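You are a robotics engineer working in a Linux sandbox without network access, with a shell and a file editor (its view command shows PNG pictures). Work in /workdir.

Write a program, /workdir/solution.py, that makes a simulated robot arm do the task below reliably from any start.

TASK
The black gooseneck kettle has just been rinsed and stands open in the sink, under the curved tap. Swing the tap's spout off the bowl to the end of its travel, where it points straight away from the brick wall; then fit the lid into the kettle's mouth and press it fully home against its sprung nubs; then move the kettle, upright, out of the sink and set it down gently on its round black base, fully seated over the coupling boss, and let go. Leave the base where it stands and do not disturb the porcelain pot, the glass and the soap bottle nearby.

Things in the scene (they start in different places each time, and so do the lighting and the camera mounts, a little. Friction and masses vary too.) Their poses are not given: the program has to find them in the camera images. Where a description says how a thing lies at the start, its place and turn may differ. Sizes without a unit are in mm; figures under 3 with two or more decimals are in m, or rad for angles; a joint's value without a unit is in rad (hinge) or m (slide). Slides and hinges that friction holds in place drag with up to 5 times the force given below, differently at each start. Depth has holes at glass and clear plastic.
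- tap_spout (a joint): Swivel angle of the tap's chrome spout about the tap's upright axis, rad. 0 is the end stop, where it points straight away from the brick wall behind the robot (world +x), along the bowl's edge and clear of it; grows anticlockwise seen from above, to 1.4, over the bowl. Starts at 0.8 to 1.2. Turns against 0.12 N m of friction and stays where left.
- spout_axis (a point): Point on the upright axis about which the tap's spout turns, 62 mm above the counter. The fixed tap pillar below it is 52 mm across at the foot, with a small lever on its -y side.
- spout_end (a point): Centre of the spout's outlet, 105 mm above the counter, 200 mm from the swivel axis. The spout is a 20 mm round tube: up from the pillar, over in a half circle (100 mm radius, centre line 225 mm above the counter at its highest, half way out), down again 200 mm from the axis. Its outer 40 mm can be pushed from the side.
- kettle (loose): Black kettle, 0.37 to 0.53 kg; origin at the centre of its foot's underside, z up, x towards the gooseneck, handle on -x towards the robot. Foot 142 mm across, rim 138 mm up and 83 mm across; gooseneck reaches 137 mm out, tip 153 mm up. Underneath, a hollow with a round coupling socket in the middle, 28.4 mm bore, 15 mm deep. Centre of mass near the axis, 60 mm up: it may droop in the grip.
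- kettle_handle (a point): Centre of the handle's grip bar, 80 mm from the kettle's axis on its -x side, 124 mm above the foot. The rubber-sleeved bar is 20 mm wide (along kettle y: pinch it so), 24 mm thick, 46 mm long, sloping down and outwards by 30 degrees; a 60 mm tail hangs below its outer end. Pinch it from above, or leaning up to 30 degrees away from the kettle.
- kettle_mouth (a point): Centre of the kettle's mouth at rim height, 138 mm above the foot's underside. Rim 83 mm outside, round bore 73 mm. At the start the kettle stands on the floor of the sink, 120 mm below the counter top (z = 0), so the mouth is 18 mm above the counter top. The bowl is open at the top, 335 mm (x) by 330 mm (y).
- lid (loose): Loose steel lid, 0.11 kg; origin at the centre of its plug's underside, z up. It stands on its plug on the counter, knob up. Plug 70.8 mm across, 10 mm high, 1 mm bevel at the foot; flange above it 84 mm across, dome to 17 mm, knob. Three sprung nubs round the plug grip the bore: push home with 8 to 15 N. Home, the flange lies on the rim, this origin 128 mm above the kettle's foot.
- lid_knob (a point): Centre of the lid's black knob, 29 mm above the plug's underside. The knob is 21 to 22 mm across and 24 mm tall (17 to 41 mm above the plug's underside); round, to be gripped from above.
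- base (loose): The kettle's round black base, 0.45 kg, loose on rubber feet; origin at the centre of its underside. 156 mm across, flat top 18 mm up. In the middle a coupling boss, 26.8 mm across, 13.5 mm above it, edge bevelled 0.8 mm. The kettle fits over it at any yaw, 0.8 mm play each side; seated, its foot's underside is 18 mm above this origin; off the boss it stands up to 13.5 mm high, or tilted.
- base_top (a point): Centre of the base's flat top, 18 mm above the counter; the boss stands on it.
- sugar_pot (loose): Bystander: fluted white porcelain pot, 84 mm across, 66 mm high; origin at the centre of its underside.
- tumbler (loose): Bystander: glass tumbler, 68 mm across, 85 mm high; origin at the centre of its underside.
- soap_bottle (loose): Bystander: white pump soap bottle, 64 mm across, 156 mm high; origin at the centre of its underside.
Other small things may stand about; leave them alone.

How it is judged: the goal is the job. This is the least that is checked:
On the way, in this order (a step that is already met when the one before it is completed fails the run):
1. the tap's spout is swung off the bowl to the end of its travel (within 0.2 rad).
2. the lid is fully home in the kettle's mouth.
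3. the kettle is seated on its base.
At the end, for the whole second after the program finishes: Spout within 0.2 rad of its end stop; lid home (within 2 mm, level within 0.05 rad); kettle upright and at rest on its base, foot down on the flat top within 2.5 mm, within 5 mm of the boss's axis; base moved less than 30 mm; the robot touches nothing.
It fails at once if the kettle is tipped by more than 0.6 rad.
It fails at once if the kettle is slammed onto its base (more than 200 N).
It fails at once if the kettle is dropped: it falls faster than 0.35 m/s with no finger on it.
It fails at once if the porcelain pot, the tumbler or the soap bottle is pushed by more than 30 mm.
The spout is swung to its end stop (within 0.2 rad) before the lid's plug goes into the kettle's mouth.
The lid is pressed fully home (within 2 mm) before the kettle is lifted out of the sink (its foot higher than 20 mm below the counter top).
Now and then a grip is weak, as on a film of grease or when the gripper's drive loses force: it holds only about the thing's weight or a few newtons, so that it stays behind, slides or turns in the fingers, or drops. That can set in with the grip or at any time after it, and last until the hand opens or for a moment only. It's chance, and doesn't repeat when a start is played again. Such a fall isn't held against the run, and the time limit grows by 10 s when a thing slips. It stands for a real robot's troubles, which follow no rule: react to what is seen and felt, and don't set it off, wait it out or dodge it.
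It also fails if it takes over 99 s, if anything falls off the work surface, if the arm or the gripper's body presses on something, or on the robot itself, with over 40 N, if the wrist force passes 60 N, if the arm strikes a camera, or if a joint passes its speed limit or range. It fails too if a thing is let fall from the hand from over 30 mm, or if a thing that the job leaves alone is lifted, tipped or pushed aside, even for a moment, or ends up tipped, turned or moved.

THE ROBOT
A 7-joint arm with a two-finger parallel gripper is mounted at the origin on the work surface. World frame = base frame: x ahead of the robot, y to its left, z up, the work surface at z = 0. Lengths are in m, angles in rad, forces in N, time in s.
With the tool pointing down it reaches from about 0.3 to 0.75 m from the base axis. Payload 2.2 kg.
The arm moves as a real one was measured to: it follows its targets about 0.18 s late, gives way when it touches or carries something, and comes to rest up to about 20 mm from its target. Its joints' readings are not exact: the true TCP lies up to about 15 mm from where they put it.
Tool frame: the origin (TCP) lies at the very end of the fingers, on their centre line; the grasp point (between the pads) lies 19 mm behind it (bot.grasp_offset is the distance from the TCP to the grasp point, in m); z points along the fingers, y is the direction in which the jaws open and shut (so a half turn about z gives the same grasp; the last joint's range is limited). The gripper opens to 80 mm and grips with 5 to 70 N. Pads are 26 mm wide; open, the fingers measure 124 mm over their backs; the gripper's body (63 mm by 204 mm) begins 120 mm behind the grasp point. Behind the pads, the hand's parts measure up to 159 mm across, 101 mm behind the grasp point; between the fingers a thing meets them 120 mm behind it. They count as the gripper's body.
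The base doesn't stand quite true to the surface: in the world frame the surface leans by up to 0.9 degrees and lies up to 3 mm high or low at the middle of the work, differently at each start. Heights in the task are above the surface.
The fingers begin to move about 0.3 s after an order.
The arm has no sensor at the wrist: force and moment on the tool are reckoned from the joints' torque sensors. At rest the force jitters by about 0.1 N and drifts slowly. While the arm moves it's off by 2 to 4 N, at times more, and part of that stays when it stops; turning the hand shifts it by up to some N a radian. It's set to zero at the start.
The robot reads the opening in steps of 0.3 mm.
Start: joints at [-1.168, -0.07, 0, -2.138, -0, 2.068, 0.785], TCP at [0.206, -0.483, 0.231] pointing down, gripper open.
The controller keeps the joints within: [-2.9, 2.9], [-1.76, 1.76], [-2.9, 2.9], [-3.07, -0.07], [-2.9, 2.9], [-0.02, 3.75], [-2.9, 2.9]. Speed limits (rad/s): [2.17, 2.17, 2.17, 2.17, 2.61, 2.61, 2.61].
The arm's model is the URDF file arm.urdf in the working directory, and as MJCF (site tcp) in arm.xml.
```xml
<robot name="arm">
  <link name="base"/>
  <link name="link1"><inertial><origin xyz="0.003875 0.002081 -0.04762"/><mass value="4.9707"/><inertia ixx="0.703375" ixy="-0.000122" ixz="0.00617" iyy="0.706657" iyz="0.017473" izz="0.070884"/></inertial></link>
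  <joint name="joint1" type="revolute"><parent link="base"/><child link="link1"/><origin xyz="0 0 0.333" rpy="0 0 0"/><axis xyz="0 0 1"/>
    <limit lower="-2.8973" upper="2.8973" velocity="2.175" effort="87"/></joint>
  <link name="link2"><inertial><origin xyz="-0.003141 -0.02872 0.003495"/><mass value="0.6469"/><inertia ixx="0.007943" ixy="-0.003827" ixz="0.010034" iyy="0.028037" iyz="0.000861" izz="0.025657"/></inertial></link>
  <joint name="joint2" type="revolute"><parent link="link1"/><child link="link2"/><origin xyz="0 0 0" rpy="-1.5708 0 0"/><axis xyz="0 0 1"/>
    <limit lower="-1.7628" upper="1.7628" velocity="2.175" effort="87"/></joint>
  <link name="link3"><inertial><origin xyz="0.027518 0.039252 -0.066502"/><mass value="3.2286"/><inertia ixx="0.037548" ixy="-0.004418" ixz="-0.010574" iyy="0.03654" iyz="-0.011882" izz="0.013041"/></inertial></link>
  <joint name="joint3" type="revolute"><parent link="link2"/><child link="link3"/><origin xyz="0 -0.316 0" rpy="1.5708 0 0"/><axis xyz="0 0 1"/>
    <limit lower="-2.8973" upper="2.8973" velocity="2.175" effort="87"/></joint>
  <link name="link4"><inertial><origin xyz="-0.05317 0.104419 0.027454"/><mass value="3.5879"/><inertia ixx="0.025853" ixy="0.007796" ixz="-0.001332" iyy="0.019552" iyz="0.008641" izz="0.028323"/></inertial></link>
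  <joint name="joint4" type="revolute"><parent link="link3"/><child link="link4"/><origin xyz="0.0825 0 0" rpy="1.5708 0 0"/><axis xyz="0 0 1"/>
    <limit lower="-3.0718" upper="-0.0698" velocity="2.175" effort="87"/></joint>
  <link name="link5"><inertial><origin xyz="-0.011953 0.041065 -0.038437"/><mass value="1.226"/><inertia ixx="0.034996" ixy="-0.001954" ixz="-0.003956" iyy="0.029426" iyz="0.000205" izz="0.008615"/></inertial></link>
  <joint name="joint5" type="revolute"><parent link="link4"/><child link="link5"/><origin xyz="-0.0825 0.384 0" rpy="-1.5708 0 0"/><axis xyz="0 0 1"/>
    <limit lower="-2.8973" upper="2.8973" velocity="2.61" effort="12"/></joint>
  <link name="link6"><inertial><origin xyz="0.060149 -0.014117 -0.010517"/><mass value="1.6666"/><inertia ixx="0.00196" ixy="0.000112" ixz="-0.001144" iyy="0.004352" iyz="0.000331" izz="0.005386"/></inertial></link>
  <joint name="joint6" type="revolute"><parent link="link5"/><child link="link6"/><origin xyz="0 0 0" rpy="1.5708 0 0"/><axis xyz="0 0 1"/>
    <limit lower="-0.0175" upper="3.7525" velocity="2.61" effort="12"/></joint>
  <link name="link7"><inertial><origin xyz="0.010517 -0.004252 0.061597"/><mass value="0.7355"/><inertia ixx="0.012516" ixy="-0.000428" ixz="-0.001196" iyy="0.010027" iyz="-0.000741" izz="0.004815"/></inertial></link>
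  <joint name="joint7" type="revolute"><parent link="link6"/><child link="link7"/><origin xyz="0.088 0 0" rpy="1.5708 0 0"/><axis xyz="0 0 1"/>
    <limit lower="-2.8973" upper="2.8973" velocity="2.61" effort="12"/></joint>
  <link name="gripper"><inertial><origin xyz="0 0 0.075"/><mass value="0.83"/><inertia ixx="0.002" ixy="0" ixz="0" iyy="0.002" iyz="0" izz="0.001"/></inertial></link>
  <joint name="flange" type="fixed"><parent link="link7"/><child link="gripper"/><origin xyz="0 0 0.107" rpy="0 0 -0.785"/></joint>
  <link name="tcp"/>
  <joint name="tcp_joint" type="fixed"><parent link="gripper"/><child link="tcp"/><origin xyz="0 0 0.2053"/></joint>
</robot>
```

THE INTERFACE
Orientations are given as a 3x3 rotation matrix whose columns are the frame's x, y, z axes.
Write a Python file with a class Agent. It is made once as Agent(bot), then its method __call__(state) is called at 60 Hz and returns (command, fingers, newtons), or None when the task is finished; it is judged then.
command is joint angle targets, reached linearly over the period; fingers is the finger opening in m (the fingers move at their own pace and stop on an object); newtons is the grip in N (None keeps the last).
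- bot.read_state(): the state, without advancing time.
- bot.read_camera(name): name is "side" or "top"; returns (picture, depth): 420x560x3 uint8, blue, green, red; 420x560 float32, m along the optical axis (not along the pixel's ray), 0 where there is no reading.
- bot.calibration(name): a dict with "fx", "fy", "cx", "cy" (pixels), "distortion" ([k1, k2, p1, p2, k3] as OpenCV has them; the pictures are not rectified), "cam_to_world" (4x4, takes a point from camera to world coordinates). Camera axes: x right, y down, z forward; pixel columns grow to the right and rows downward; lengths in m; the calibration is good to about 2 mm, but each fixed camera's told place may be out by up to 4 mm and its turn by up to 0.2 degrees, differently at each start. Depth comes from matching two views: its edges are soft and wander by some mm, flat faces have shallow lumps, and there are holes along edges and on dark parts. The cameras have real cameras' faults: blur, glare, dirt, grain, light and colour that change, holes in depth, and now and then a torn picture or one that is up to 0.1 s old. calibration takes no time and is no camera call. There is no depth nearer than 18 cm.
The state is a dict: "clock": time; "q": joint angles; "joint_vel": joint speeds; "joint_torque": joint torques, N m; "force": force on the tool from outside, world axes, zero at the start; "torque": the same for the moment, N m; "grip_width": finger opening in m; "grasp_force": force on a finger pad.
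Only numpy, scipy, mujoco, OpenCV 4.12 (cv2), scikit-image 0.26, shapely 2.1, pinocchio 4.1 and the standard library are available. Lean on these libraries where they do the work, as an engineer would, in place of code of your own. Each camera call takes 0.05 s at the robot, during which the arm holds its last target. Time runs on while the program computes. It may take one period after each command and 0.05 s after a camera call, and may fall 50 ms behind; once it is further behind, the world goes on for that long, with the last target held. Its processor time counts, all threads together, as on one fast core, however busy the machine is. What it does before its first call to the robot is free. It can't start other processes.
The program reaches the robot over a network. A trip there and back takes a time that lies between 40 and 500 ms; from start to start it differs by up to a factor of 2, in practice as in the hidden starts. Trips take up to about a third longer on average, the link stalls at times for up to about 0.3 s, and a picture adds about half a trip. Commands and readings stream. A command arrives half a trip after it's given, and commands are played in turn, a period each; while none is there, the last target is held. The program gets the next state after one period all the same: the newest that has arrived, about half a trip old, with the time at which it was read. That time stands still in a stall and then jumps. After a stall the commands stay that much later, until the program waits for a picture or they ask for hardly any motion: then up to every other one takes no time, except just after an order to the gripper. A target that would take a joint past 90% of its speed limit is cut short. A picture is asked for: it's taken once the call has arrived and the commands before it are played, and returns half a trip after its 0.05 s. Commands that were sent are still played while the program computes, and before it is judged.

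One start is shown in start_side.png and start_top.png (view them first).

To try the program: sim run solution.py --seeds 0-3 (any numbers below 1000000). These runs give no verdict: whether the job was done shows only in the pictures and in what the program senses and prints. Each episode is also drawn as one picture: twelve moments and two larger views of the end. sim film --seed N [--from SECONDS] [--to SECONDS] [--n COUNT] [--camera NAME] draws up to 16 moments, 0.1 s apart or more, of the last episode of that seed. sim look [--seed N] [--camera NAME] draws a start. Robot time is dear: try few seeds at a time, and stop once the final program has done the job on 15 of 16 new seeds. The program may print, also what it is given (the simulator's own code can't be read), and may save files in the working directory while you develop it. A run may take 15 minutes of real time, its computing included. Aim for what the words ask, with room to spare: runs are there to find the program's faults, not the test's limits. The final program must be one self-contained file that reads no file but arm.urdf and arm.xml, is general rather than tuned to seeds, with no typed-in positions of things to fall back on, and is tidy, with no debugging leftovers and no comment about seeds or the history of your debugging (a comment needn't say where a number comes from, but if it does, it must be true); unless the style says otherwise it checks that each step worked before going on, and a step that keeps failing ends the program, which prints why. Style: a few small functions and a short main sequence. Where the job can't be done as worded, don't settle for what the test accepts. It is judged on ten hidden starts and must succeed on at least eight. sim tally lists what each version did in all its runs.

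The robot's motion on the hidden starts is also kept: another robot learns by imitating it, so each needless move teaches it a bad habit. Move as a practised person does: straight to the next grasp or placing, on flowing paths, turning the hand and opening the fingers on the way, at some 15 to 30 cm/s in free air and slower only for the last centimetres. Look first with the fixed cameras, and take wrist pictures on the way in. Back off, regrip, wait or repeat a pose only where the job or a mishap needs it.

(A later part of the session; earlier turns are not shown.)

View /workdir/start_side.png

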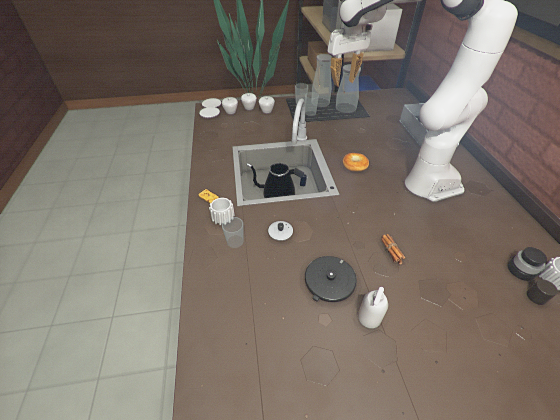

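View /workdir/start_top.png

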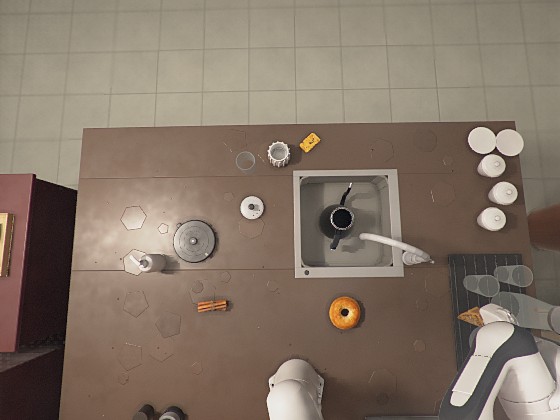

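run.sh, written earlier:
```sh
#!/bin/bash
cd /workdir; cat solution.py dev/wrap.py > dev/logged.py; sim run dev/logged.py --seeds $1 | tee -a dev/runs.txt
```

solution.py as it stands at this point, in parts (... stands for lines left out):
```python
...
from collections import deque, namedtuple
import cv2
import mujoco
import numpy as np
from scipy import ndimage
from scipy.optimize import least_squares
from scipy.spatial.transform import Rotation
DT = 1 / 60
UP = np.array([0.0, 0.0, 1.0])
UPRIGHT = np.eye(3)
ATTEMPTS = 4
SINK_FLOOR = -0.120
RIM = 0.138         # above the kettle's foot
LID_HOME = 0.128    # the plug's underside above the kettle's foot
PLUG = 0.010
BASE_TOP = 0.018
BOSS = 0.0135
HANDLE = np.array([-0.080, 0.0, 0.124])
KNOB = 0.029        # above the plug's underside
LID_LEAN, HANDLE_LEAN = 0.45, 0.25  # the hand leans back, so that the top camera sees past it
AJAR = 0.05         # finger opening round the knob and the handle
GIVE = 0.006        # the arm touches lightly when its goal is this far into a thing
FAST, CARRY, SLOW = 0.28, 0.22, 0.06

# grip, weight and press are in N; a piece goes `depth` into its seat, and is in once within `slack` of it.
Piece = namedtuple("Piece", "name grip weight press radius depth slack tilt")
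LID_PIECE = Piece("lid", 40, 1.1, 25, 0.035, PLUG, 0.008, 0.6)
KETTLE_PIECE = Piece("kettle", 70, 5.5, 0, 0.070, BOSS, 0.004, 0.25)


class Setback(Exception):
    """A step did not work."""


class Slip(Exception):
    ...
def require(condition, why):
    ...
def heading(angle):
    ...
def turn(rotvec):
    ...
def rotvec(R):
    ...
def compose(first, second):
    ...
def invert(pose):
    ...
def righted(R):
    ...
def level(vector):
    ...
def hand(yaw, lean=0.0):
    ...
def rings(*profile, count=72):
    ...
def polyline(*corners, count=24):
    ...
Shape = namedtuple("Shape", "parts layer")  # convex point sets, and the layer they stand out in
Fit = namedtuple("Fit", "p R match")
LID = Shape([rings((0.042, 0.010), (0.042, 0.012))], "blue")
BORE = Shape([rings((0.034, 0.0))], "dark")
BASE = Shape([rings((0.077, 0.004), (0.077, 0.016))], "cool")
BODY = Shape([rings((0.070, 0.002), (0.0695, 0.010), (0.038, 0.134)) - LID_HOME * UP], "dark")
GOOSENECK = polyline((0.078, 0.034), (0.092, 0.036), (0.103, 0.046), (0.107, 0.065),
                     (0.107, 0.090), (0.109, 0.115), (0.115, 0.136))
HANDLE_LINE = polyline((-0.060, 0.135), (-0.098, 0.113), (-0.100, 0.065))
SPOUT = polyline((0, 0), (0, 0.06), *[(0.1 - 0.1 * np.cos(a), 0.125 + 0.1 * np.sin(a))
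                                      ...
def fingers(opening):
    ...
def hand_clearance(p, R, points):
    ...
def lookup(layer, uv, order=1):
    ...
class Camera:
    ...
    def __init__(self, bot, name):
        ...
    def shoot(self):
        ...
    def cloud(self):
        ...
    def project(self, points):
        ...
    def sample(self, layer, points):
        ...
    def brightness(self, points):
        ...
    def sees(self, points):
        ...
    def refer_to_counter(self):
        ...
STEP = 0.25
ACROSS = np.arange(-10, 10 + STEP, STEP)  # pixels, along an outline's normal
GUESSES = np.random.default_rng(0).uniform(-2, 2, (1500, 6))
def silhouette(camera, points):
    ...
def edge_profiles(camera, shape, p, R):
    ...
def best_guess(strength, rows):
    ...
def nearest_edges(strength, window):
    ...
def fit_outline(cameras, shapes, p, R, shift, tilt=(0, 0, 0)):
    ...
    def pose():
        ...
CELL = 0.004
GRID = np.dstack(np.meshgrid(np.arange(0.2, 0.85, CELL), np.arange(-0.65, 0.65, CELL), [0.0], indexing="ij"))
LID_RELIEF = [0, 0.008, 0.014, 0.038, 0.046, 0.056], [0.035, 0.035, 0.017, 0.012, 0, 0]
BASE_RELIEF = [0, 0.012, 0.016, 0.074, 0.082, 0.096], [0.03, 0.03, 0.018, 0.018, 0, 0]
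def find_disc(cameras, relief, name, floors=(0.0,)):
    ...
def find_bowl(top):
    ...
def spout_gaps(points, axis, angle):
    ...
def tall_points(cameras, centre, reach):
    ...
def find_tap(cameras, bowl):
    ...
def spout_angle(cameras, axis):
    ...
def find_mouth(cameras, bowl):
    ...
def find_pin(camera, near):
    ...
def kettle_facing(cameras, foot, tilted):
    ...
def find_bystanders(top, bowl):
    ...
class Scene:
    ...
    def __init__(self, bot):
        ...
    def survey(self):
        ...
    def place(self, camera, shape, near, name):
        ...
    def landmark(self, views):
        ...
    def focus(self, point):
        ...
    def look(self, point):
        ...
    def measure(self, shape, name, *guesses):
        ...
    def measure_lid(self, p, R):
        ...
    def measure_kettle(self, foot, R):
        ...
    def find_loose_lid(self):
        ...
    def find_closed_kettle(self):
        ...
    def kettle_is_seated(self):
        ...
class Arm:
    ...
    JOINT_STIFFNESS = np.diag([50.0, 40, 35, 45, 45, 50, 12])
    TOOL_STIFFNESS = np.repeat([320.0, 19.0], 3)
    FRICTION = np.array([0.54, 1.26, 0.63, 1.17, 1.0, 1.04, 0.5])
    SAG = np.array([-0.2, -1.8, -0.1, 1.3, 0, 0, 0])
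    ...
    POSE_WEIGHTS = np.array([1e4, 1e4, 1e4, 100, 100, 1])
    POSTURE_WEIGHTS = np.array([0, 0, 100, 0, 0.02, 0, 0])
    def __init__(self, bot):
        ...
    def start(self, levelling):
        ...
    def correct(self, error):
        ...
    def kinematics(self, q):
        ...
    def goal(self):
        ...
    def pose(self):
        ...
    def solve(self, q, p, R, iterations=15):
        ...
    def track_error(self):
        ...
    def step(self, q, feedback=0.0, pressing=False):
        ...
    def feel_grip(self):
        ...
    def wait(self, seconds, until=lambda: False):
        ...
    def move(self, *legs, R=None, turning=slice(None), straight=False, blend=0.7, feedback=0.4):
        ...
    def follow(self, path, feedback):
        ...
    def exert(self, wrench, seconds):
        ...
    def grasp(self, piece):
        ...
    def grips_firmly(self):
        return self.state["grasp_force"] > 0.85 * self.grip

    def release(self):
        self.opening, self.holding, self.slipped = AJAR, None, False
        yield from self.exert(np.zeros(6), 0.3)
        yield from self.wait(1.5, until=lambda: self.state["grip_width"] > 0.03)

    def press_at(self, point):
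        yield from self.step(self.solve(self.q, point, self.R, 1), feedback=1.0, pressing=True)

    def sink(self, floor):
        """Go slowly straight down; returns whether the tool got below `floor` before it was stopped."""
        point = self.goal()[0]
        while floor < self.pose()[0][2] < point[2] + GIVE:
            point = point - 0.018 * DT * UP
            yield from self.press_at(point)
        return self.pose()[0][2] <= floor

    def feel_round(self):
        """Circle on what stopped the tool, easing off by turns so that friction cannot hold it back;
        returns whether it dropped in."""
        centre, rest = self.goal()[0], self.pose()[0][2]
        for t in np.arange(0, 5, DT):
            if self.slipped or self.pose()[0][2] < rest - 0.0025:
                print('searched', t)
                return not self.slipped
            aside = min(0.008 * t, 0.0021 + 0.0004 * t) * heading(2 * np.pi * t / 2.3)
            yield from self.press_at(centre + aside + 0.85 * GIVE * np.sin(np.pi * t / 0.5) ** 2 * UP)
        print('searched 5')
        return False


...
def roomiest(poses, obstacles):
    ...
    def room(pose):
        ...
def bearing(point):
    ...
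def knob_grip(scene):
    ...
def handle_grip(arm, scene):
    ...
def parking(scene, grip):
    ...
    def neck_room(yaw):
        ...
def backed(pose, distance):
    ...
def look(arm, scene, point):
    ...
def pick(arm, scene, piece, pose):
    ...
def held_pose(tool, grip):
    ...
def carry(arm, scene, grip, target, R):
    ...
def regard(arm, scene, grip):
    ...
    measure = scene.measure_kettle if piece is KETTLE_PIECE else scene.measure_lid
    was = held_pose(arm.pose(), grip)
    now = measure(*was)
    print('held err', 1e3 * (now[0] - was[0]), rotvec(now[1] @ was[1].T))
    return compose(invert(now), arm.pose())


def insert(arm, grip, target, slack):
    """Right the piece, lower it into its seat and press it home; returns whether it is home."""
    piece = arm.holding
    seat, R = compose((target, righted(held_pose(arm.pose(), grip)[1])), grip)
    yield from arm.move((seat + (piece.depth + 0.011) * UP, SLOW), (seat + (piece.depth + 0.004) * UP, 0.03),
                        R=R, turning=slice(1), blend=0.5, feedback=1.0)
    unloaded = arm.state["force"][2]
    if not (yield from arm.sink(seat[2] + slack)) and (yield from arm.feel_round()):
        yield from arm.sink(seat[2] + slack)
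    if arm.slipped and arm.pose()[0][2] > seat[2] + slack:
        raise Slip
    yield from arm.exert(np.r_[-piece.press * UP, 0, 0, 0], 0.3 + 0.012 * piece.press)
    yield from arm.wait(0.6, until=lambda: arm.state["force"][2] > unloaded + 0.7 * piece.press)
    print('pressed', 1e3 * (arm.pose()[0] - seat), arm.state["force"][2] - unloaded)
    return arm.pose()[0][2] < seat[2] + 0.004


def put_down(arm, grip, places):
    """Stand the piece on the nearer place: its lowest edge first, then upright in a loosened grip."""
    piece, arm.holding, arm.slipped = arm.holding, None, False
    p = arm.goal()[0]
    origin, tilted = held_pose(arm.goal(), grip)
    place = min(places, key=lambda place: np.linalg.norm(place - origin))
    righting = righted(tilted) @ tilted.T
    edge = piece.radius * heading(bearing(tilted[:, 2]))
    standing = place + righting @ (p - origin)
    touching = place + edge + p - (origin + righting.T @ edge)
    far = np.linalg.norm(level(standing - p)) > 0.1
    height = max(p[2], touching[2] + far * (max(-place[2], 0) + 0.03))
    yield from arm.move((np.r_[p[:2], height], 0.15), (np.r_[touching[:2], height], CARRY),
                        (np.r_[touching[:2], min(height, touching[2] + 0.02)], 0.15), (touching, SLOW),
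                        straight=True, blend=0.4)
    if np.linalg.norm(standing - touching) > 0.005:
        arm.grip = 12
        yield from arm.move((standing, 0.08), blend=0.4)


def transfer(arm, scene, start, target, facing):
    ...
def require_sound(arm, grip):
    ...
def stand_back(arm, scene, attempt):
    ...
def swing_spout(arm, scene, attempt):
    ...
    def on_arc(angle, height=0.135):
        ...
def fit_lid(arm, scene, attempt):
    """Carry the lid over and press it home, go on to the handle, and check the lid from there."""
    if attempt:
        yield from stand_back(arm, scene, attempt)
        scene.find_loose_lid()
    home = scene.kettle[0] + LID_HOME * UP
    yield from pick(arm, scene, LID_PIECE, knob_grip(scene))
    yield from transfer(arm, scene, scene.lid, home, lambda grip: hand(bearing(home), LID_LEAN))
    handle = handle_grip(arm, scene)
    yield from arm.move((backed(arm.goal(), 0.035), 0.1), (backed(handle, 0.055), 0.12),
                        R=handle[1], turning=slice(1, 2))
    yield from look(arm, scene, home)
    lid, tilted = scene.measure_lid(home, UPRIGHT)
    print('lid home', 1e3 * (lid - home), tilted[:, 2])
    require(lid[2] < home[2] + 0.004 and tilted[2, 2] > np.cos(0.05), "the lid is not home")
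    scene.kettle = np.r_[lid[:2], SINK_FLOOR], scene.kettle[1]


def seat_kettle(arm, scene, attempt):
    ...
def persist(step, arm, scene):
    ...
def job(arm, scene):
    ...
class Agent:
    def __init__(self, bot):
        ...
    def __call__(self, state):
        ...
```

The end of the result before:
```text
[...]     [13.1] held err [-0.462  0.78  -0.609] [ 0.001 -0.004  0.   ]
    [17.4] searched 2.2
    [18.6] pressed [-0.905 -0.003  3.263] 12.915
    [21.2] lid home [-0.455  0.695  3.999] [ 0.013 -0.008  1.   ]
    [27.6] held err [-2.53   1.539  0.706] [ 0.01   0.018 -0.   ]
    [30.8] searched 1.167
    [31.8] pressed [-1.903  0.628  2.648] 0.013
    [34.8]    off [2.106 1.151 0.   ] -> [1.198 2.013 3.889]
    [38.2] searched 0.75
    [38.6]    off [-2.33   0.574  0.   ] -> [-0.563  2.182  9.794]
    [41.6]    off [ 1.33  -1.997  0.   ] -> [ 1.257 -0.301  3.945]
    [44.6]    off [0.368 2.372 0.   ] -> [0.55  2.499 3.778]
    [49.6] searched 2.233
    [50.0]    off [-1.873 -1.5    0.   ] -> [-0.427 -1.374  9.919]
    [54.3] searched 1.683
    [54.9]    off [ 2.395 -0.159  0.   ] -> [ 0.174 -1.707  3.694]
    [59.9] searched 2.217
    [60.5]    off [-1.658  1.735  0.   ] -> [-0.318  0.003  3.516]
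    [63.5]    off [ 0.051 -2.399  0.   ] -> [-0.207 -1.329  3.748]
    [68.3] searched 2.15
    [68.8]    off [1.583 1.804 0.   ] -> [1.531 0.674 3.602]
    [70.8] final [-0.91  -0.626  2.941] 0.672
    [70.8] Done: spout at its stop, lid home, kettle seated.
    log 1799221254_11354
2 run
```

```bash
cd /workdir; python - <<'E'
s=open('solution.py').read()
def between(s,a,b,new):
    i=s.index(a); j=s.index(b,i); return s[:i]+new+s[j:]
s=between(s,"    def press_at","    def feel_round",'''    def lean_on(self, point, feedback=1.0):
        yield from self.step(self.solve(self.q, point, self.R, 1), feedback, pressing=True)

    def sink(self, start, floor):
        """Go slowly straight down; returns whether the tool got below `floor` without being stopped."""
        point, free_at = start, self.state["clock"]
        while (reached := self.pose()[0][2]) > floor and self.state["clock"] < free_at + 0.15:
            if reached < point[2] + GIVE:
                point, free_at = point - 0.018 * DT * UP, self.state["clock"]
            yield from self.lean_on(point)
        return reached <= floor

    def press(self, height, newtons):
        """Where the tool is, stop carrying the load and press down at a height."""
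        count = round((0.3 + 0.012 * newtons) / DT)
        points = np.linspace(self.goal()[0], np.r_[self.pose()[0][:2], height], count)
        for point, self.wrench in zip(points, np.linspace(self.wrench, np.r_[-newtons * UP, 0, 0, 0], count)):
            yield from self.lean_on(point, feedback=0.0)

''')
s=s.replace("self.press_at(","self.lean_on(")
s=between(s,"    unloaded = arm.state","def put_down",'''    floor, carried = seat[2] + slack, arm.state["force"][2]
    if not (yield from arm.sink(arm.goal()[0], floor)) and (yield from arm.feel_round()):
        yield from arm.sink(arm.pose()[0] - GIVE / 2 * UP, floor)
    if arm.slipped and arm.pose()[0][2] > floor:
        raise Slip
    yield from arm.press(seat[2] - 0.001, piece.press)

    def home():
        return arm.pose()[0][2] < seat[2] + 0.004 and arm.state["force"][2] > carried + 0.75 * piece.press

    yield from arm.wait(0.2)
    yield from arm.wait(0.6, until=home)
    print('pressed', 1e3 * (arm.pose()[0] - seat), arm.state["force"][2] - carried)
    return home()


''')
s=s.replace('Piece("lid", 40, 1.1, 25,','Piece("lid", 40, 1.1, 26,').replace("lid[2] < home[2] + 0.004","lid[2] < home[2] + 0.0035")
open('solution.py','w').write(s)
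E
python dev/dry.py "[0]" | tail -1
python - <<'E'
import sys; sys.path.insert(0,'/workdir')
from solution import *
np.set_printoptions(precision=0,suppress=True)
a=Arm(None); a.state=dict(q=np.array([0,0,0,-2.3,0,2.6,.8])); a.start(np.zeros(4))
for p,L in(([.57,0,.04],.45),([.5,0,.135],.25)):
    q=a.solve(a.q,np.array(p),hand(0,L)); J=a.kinematics(q)[2]; K=a.JOINT_STIFFNESS+(J.T*a.TOOL_STIFFNESS)@J
    C=J@np.linalg.solve(K,J.T); print(np.linalg.inv(C)[[0,2,4]][:,[0,2,4]]); print(np.linalg.inv(C[:3,:3]))
E
dev/run.sh 17-24 | grep -v -e drawn -e disc -e spout
```

```text
min [-1.17 -0.7  -0.   -2.98 -0.45  1.92 -0.71] max [ 0.92  0.78  0.   -1.14  0.94  3.44  1.79] T 27.251944444444447 tap clear [0.0397 0.0398 0.0432 0.0446]
[[1022. -106.  218.]
 [-106. 1051.  262.]
 [ 218.  262.  224.]]
[[ 809.    0. -362.]
 [   0.  407.   -0.]
 [-362.   -0.  743.]]
[[1098. -110.  214.]
 [-110. 1009.  232.]
 [ 214.  232.  195.]]
[[ 864.    0. -365.]
 [   0.  438.    0.]
 [-365.    0.  732.]]
seed 17: ran (34.39 s, 0.42 s of it while the program computed)
  peaks (forces smoothed over 0.04 s; joint_speed as a share of its limit): {'wrist_N': 29.6, 'joint_speed': 0.41}
  printed:
    [13.9] held err [-0.809  3.321 -2.373] [-0.007 -0.003  0.   ]
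    [17.4] pressed [ 0.99  -0.393 -1.697] 26.031
    [19.9] lid home [ 0.787 -0.432 -0.639] [-0.002  0.005  1.   ]
    [27.2] held err [-4.104 -0.981 -3.52 ] [ 0.009  0.025 -0.   ]
    [30.4] pressed [ 0.381 -0.422 -1.844] 6.45
    [32.4] final [ 0.497 -0.937 -0.732] 0.733
    log 1799221538_14353
seed 18: ran (42.78 s, 0.63 s of it while the program computed)
  peaks (forces smoothed over 0.04 s; joint_speed as a share of its limit): {'wrist_N': 31.13, 'joint_speed': 0.47}
  printed:
    [13.1] held err [0.557 1.692 2.018] [-0.006  0.001 -0.   ]
    [20.5] searched 5
    [21.9] pressed [0.501 0.013 4.919] 29.693
    [23.2] held err [1.349 0.974 1.142] [ 0.006 -0.004  0.   ]
    [26.2] pressed [2.304 0.995 0.76 ] 24.894
    [28.7] lid home [0.597 0.003 0.641] [0.005 0.018 1.   ]
    [35.0] held err [-3.258  3.574 -2.861] [0.02  0.029 0.   ]
    [38.2] searched 0.717
    [39.0] pressed [-0.747 -0.257 -0.208] 7.285
    [41.0] final [-0.151 -0.964  0.192] 0.603
    log 1799221571_14357
seed 19: ran (33.74 s, 0.35 s of it while the program computed)
  peaks (forces smoothed over 0.04 s; joint_speed as a share of its limit): {'wrist_N': 29.44, 'joint_speed': 0.47}
  printed:
    [13.4] held err [1.249 1.544 2.075] [-0.005 -0.     0.   ]
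    [15.9] searched 0.15
    [16.8] pressed [-0.263  0.373  0.502] 28.511
    [19.5] lid home [0.336 0.36  2.357] [-0.001  0.004  1.   ]
    [26.7] held err [-8.076 -1.017 -2.897] [0.007 0.03  0.   ]
    [29.9] pressed [-0.044 -0.433 -0.446] 7.776
    [31.9] final [ 0.653 -1.257 -0.045] 0.781
    log 1799221527_14356
seed 20: ran (31.86 s, 0.32 s of it while the program computed)
  peaks (forces smoothed over 0.04 s; joint_speed as a share of its limit): {'wrist_N': 27.01, 'joint_speed': 0.3}
  printed:
    [13.5] held err [0.918 0.689 2.688] [-0.005 -0.001  0.   ]
    [16.4] pressed [-0.044  0.749  0.462] 24.953
    [18.8] lid home [-0.093  0.387  2.084] [0.001 0.01  1.   ]
    [25.3] held err [-6.194  0.59  -2.259] [0.014 0.024 0.   ]
    [28.3] pressed [0.138 0.286 0.644] 7.786
    [30.2] final [-0.04  -1.035  0.506] 0.652
    log 1799221533_14361
seed 21: ran (35.66 s, 0.49 s of it while the program computed)
  peaks (forces smoothed over 0.04 s; joint_speed as a share of its limit): {'wrist_N': 26.94, 'joint_speed': 0.43}
  printed:
    [14.0] held err [ 0.877  1.681 -1.76 ] [-0.003 -0.002 -0.   ]
    [17.5] pressed [0.76  0.315 0.282] 24.965
    [20.0] lid home [ 0.695 -0.094 -0.391] [0.001 0.01  1.   ]
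    [27.5] held err [-9.251  1.161 -4.082] [-0.004  0.056 -0.   ]
    [31.3] pressed [0.577 0.558 0.013] 4.143
    [33.4] final [ 1.094 -0.228  0.242] 0.791
    log 1799221718_18029
seed 22: ran (34.31 s, 0.44 s of it while the program computed)
  peaks (forces smoothed over 0.04 s; joint_speed as a share of its limit): {'wrist_N': 29.35, 'joint_speed': 0.41}
  printed:
    [14.2] held err [0.297 0.542 0.665] [ 0.003  0.002 -0.   ]
    [17.6] pressed [ 0.862  0.32  -1.043] 28.923
    [19.9] lid home [ 0.071 -0.531 -1.09 ] [0.003 0.004 1.   ]
    [26.9] held err [-7.823  0.674 -1.603] [-0.001  0.03  -0.   ]
    [30.1] pressed [-0.91   0.808 -0.707] 5.932
    [32.1] final [-0.593 -0.28  -0.617] 0.664
    log 1799221700_18185
seed 23: ran (32.65 s, 0.4 s of it while the program computed)
  peaks (forces smoothed over 0.04 s; joint_speed as a share of its limit): {'wrist_N': 28.25, 'joint_speed': 0.35}
  printed:
    [13.8] held err [0.143 0.292 0.961] [ 0. -0.  0.]
    [16.8] pressed [ 0.455  0.165 -0.32 ] 25.872
    [19.2] lid home [ 0.504 -0.027  0.515] [0.001 0.007 1.   ]
    [25.7] held err [-16.222  -2.789 -10.089] [-0.01  0.13  0.  ]
    [28.8] pressed [ 0.47   0.072 -0.42 ] 7.165
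    [30.8] final [ 0.697 -0.959  0.153] 0.772
    log 1799221719_18315
seed 24: ran (38.73 s, 0.39 s of it while the program computed)
  peaks (forces smoothed over 0.04 s; joint_speed as a share of its limit): {'wrist_N': 25.36, 'joint_speed': 0.48}
  printed:
    [13.8] held err [-0.439  3.413 -2.632] [-0.004 -0.001  0.   ]
    [20.8] searched 4.65
    [21.7] pressed [-0.87  -1.648 -1.856] 24.574
    [24.5] lid home [ 0.037 -0.158 -1.311] [0.002 0.003 1.   ]
    [31.4] held err [-5.789  0.597 -3.367] [0.014 0.02  0.   ]
    [34.3] searched 0.7
    [35.1] pressed [-0.447  0.675 -0.542] 7.659
    [37.1] final [-0.816 -0.535 -0.284] 0.764
    log 1799221749_19176
8 run
```

```bash
cd /workdir; python dev/show.py 19176 13.5 23; cp /tmp/a.png /tmp/a2.png; cp /tmp/b.png /tmp/b2.png; python dev/show.py 14357 12.8 27.5; python -c "
import cv2,numpy as np
cv2.imwrite('/tmp/b.png',np.vstack([cv2.imread('/tmp/b.png')[:600],cv2.imread('/tmp/b2.png')[:300]]))"
```

View /tmp/a.png

View /tmp/a2.png

View /tmp/b.png

```text
8.5 ['warm'] [-4.4719  2.2279 -2.6561] 0.44
13.8 ['blue'] [-0.4392  3.4125 -2.6322] 0.68
24.5 ['blue'] [ 0.037  -0.1577 -1.3107] 0.65
24.5 ['warm'] [ 1.4481  7.186  -1.1715] 0.59
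31.4 ['blue'] [-3.3322 -1.5145 -3.6225] 0.75
31.4 ['blue', 'dark'] [0.0699 0.2574 0.2015] 0.56
37.1 ['blue'] [-0.8157 -0.535  -0.2843] 0.76
8.3 ['warm'] [-3.7536  1.1981 -4.6521] 0.36
13.1 ['blue'] [0.5565 1.6916 2.0175] 0.66
23.2 ['blue'] [1.3486 0.9739 1.1423] 0.66
28.7 ['blue'] [0.5966 0.0032 0.6414] 0.6
28.7 ['warm'] [1.8354 3.5591 1.1283] 0.39
35.0 ['blue'] [ 0.714   0.3129 -2.6672] 0.56
35.0 ['blue', 'dark'] [-0.3213  0.6771 -0.2969] 0.42
41.0 ['blue'] [-0.1513 -0.9636  0.1915] 0.6
```

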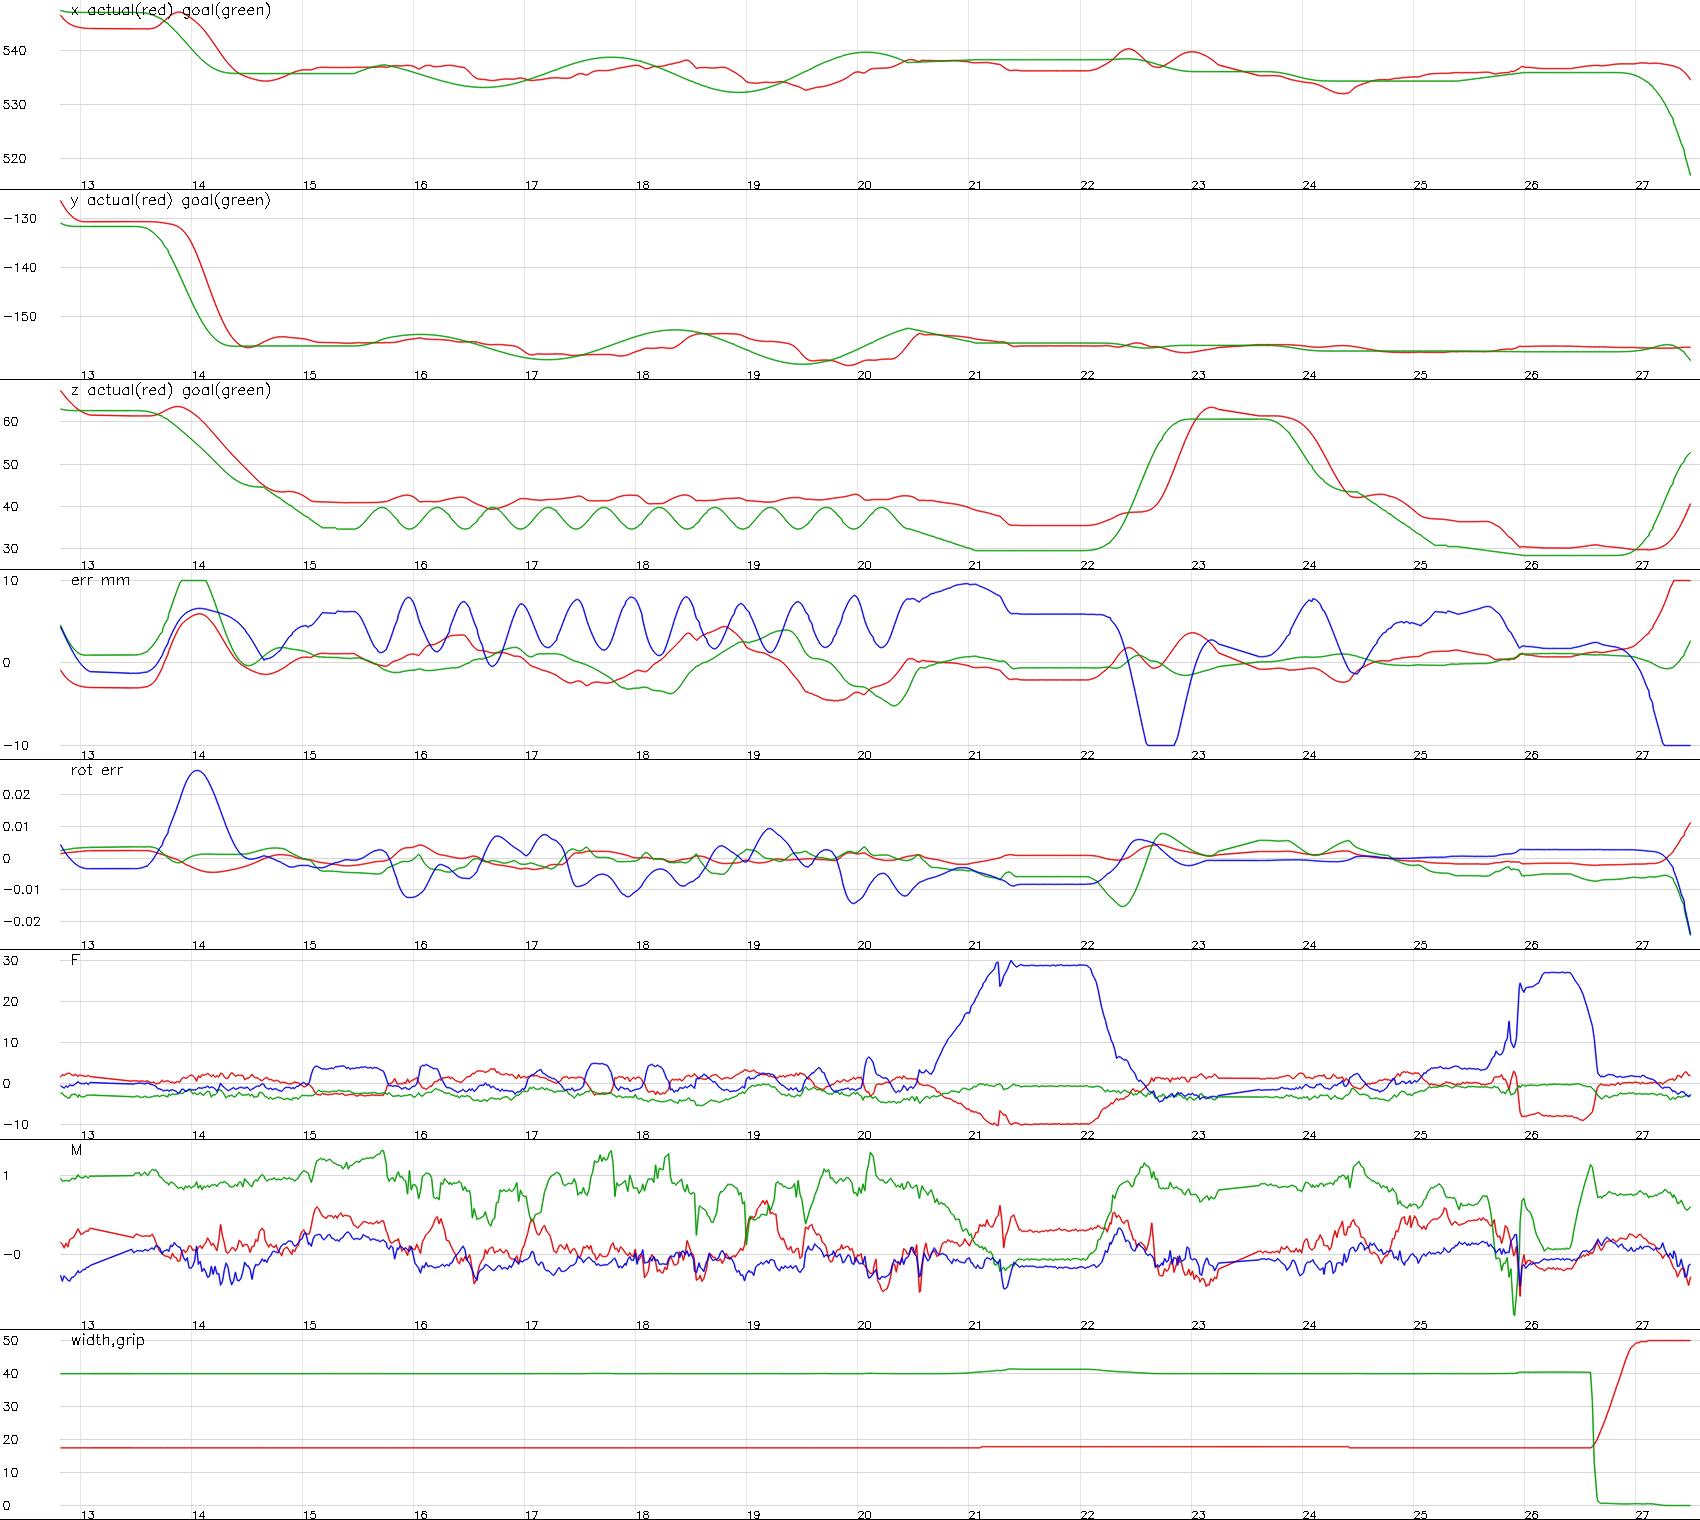

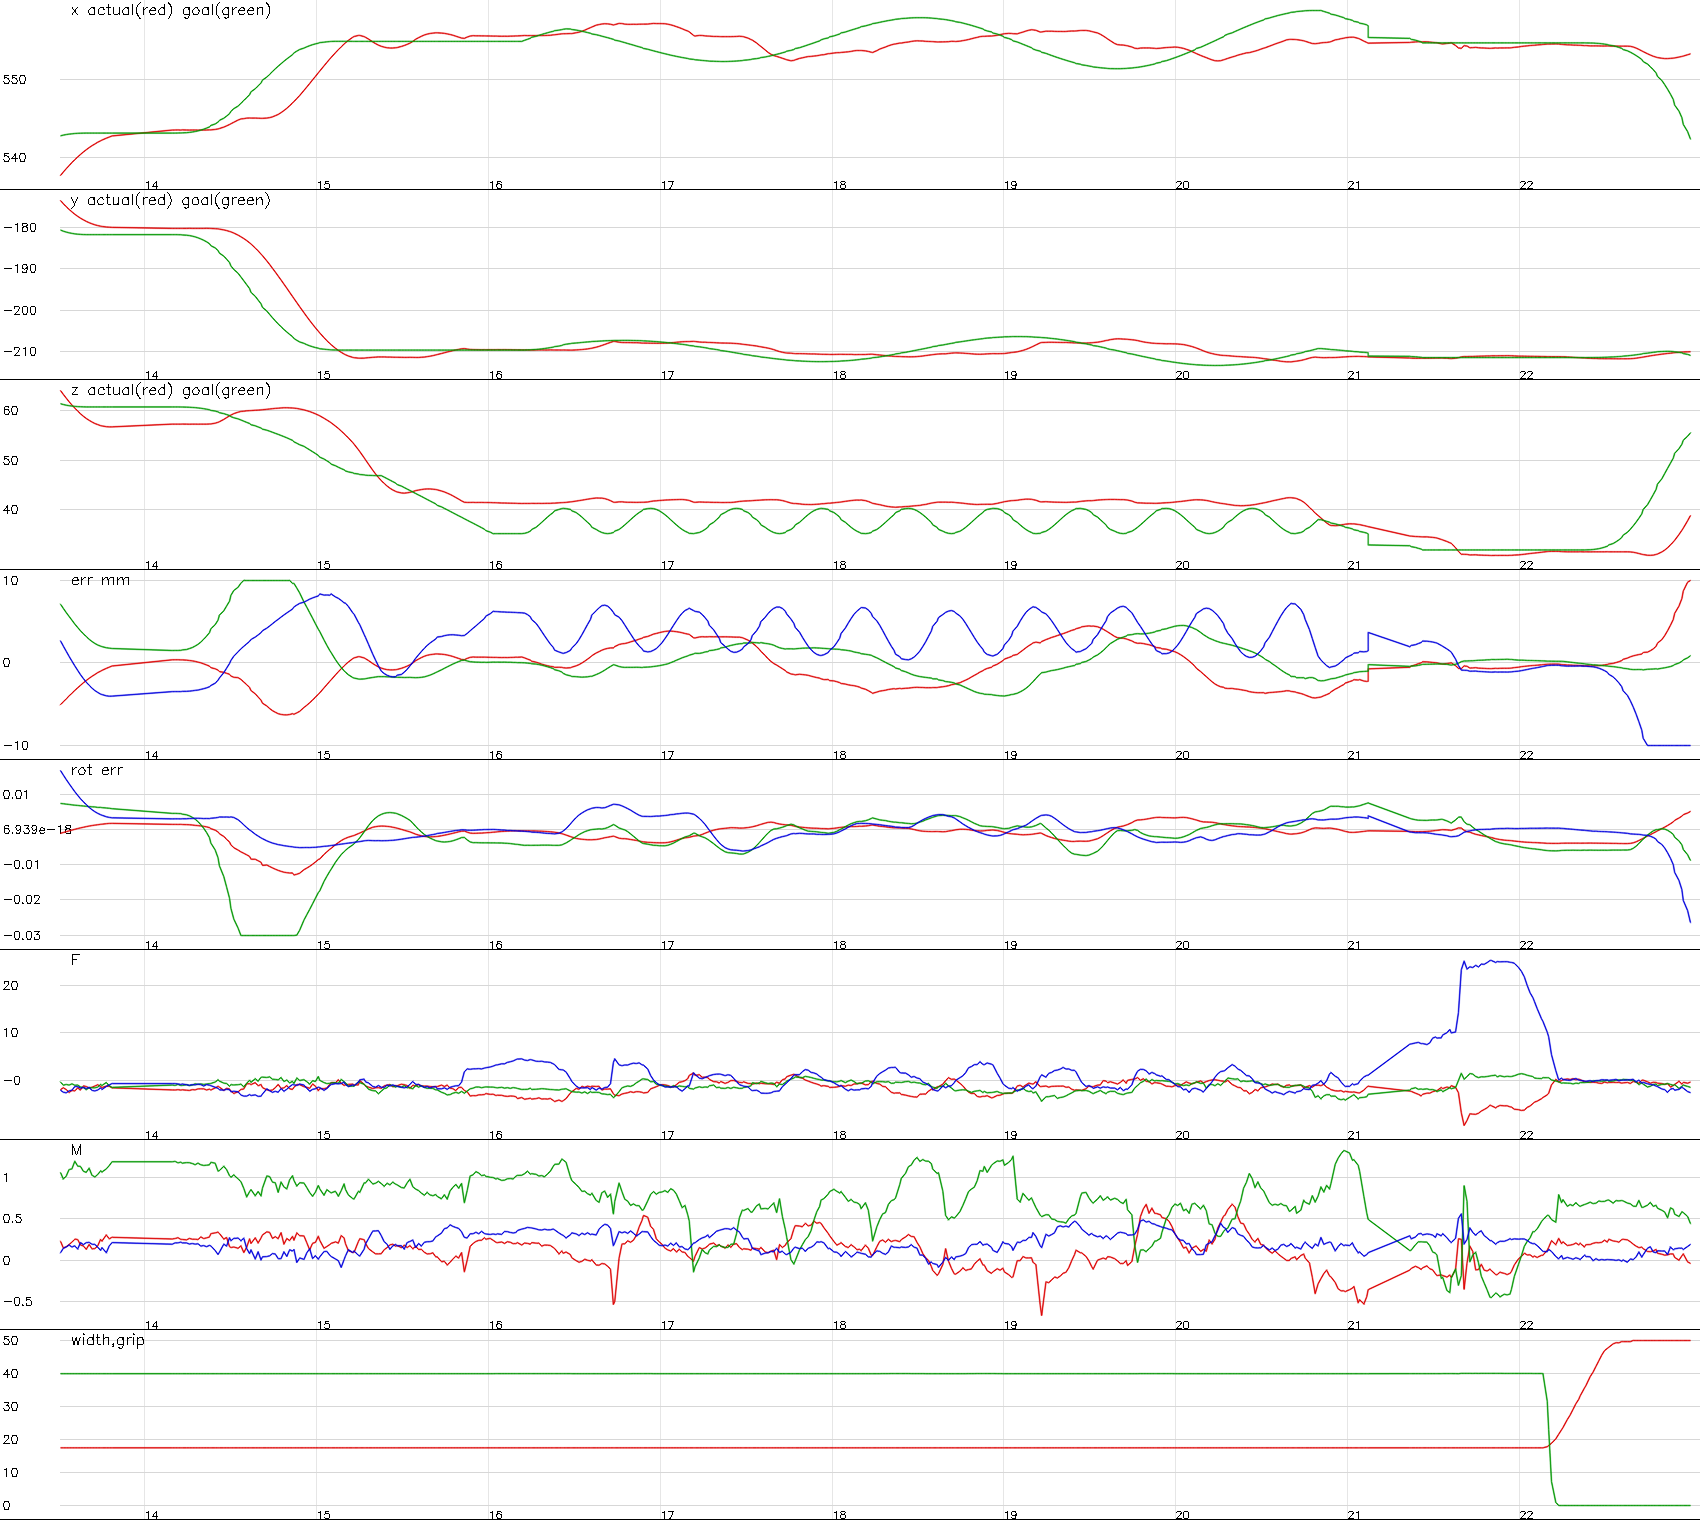

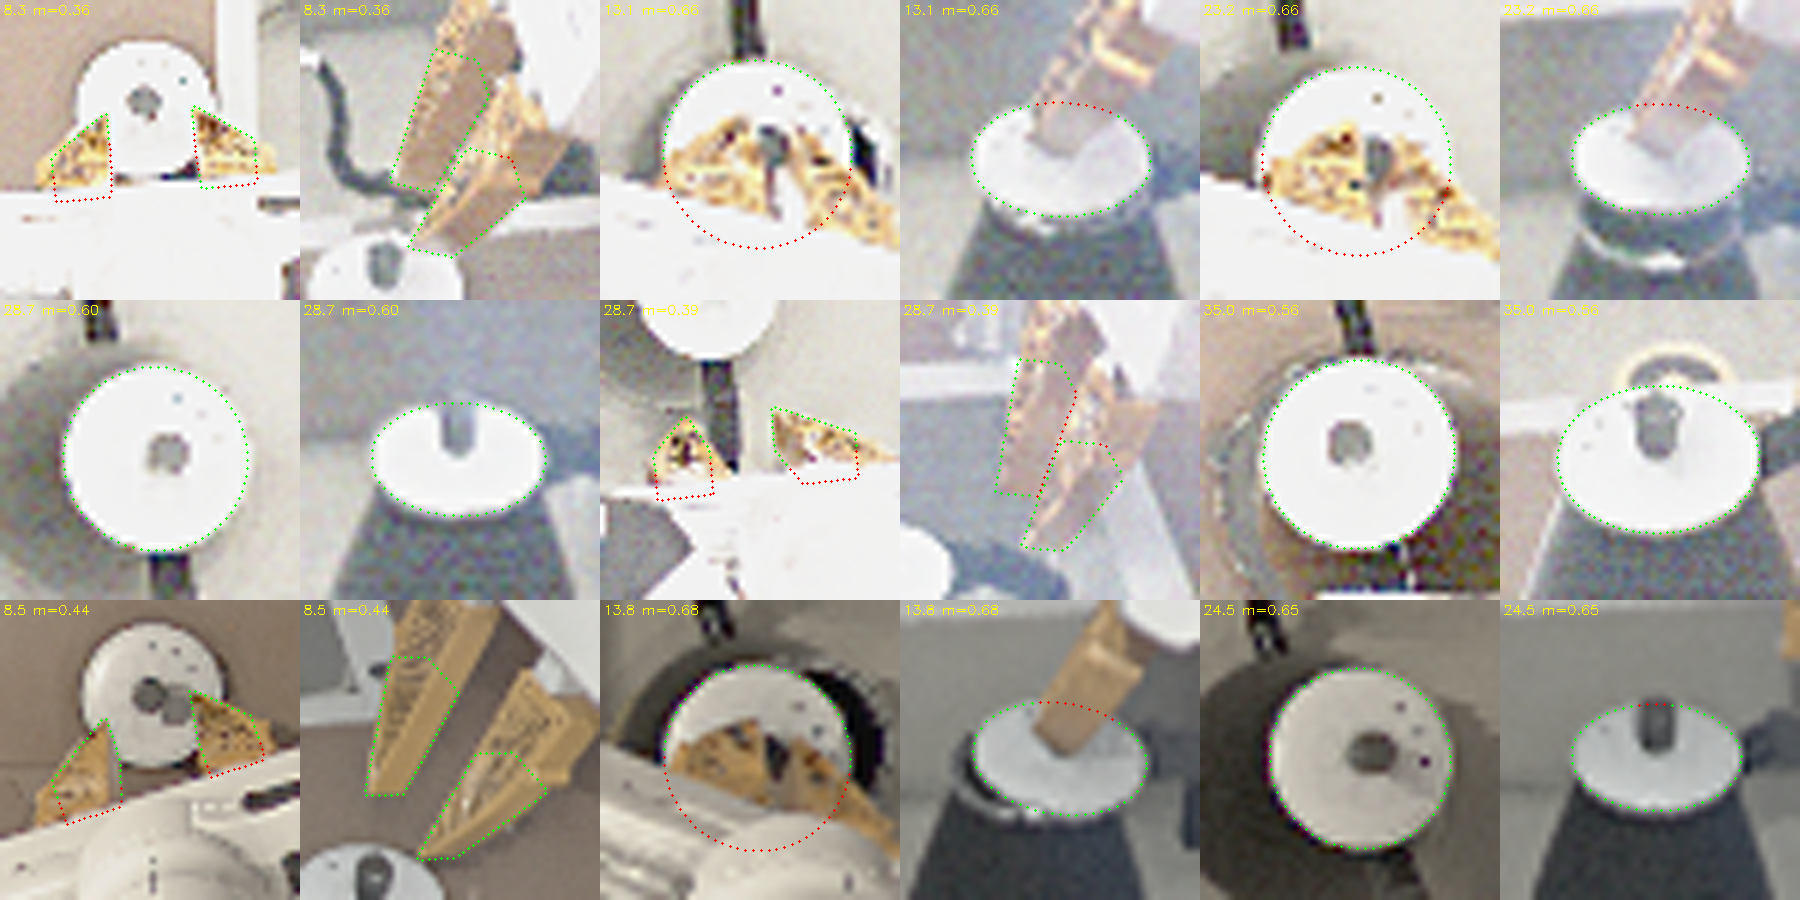

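```bash
cd /workdir; python - <<'E'
s=open('solution.py').read()
def between(s,a,b,new):
    i=s.index(a); j=s.index(b,i); return s[:i]+new+s[j:]
s=between(s,"def insert(","    if not (yield from arm.sink",'''def hook_in(arm, grip, target, upright):
    """Tip the piece and dip its far edge into the seat, then slide it against that side and level it."""
    piece, far = arm.holding, heading(bearing(target))
    mouth, tipped = target + piece.depth * UP, turn(piece.tip * np.cross(UP, far)) @ upright
    dip, R = compose((mouth - 0.002 * far, tipped), grip)
    yield from arm.move((dip + 0.011 * UP, SLOW), (dip - 0.002 * UP, 0.025),
                        R=R, turning=slice(1), blend=0.5, feedback=1.0)
    inside, R = compose((mouth + 0.0015 * far - 0.005 * UP, upright), grip)
    yield from arm.move((dip + 0.0035 * far - 0.003 * UP, 0.02), (inside, 0.03 if piece is KETTLE_PIECE else 0.008),
                        R=R, turning=slice(1, 2), blend=0.3, feedback=0)


def insert(arm, grip, target, slack):
    """Right the piece, lower it into its seat and press it home; returns whether it is home."""
    piece, upright = arm.holding, righted(held_pose(arm.pose(), grip)[1])
    seat = compose((target, upright), grip)[0]
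    floor, carried = seat[2] + slack, arm.state["force"][2]
    yield from hook_in(arm, grip, target, upright)
''')
s=s.replace('depth slack tilt"','depth slack tilt tip"').replace("0.008, 0.6)","0.008, 0.6, 0.12)").replace("0.004, 0.25)","0.004, 0.25, 0.1)")
open('solution.py','w').write(s)
E
cat > dev/expsearch.py <<'E'

# ---- entry experiment: deliberate aiming errors
_insert=insert
def insert(arm, grip, target, slack):
    piece=arm.holding; up=righted(held_pose(arm.pose(),grip)[1]); seat,R=compose((target,up),grip)
    for k in range(8):
        off=0.002*heading(k*np.pi*3/4)
        yield from hook_in(arm,grip,target+off,up)
        ok=yield from arm.sink(arm.goal()[0],seat[2]+piece.depth-0.004)
        print('   ',piece.name,'off',1e3*off[:2],ok,np.round(1e3*(arm.pose()[0]-seat),1))
        yield from arm.move((seat+(piece.depth+0.015)*UP,SLOW),blend=0.4)
    return (yield from _insert(arm,grip,target,slack))
E
cat solution.py dev/wrap.py dev/expsearch.py > dev/exp2.py; sim run dev/exp2.py --seeds 15,18 | grep -v -e disc -e drawn
```

```text
seed 15: ran (82.23 s, 0.48 s of it while the program computed)
  peaks (forces smoothed over 0.04 s; joint_speed as a share of its limit): {'wrist_N': 29.83, 'joint_speed': 0.47}
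  printed:
    [8.1] spout 0.0
    [13.0] held err [-0.419  1.03  -0.497] [ 0.001 -0.005 -0.   ]
    [16.0]     lid off [2. 0.] False [ 1.6  1.4 10.8]
    [18.9]     lid off [-1.414  1.414] True [0.5 0.  4.4]
    [21.7]     lid off [-0. -2.] True [ 3.5 -1.5  5.1]
    [24.5]     lid off [1.414 1.414] True [3.9 0.4 3.8]
    [27.8]     lid off [-2.  0.] True [2.6 0.1 6. ]
    [30.7]     lid off [ 1.414 -1.414] True [ 4.7 -0.4  4.7]
    [33.9]     lid off [0. 2.] True [3.7 0.6 5.9]
    [37.4]     lid off [-1.414 -1.414] False [ 3.6 -0.5  6.3]
    [41.1] pressed [ 2.255 -0.143 -0.025] 31.798
    [43.8] lid home [2.658 0.732 1.178] [-0.002 -0.003  1.   ]
    [50.2] held err [-19.433   0.391 -15.113] [ 0.004  0.13  -0.002]
    [53.5]     kettle off [2. 0.] False [ 4.4  1.4 12.7]
    [56.4]     kettle off [-1.414  1.414] True [3.4 5.5 7.2]
    [59.6]     kettle off [-0. -2.] False [ 1.5  1.2 11.9]
    [62.5]     kettle off [1.414 1.414] True [3.6 4.8 7.9]
    [65.4]     kettle off [-2.  0.] True [1.7 4.3 6.8]
    [68.6]     kettle off [ 1.414 -1.414] False [ 3.1  1.8 11.8]
    [71.6]     kettle off [0. 2.] True [2.1 5.2 7.9]
    [74.5]     kettle off [-1.414 -1.414] True [1.3 3.6 7.1]
    [78.3] pressed [-4.135  1.364  0.277] 5.713
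    [80.4] final [-3.236 -1.272 -0.644] 0.76
    [80.4] Done: spout at its stop, lid home, kettle seated.
    log 1799222181_28309
seed 18: ran (79.73 s, 0.66 s of it while the program computed)
  peaks (forces smoothed over 0.04 s; joint_speed as a share of its limit): {'wrist_N': 26.7, 'joint_speed': 0.49}
  printed:
    [8.4] spout -0.02
    [13.2] held err [0.513 1.429 1.949] [-0.005  0.003  0.   ]
    [15.9]     lid off [2. 0.] True [4.  1.1 5.9]
    [18.7]     lid off [-1.414  1.414] True [1.8 1.5 4.9]
    [21.6]     lid off [-0. -2.] True [2.9 0.5 4.6]
    [24.4]     lid off [1.414 1.414] True [3.6 1.  3.5]
    [27.2]     lid off [-2.  0.] True [0.8 0.1 4.1]
    [30.1]     lid off [ 1.414 -1.414] True [2.1 0.2 2.7]
    [32.9]     lid off [0. 2.] True [0.3 0.2 5. ]
    [35.8]     lid off [-1.414 -1.414] True [-0.1 -0.3  3.4]
    [39.4] pressed [-2.243  0.418  0.233] 27.912
    [42.0] lid home [-2.363  0.31   0.978] [0.004 0.017 1.   ]
    [48.2] held err [-2.478 -0.302 -3.063] [0.    0.024 0.   ]
    [51.2]     kettle off [2. 0.] True [2.6 1.9 9.1]
    [54.1]     kettle off [-1.414  1.414] True [3.6 3.9 7.7]
    [56.9]     kettle off [-0. -2.] True [3.6 2.4 6.9]
    [59.9]     kettle off [1.414 1.414] True [3.6 3.8 7.1]
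    [63.1]     kettle off [-2.  0.] False [ 2.4  5.4 10.9]
    [66.1]     kettle off [ 1.414 -1.414] True [3.5 2.1 6.7]
    [69.0]     kettle off [0. 2.] True [2.9 4.  6.7]
    [72.2]     kettle off [-1.414 -1.414] False [ 2.8  3.8 10.9]
    [75.9] pressed [-1.004  0.506 -0.574] 14.72
    [77.9] final [-0.528 -0.587  0.227] 0.623
    [77.9] Done: spout at its stop, lid home, kettle seated.
    log 1799222202_28310
2 run
```

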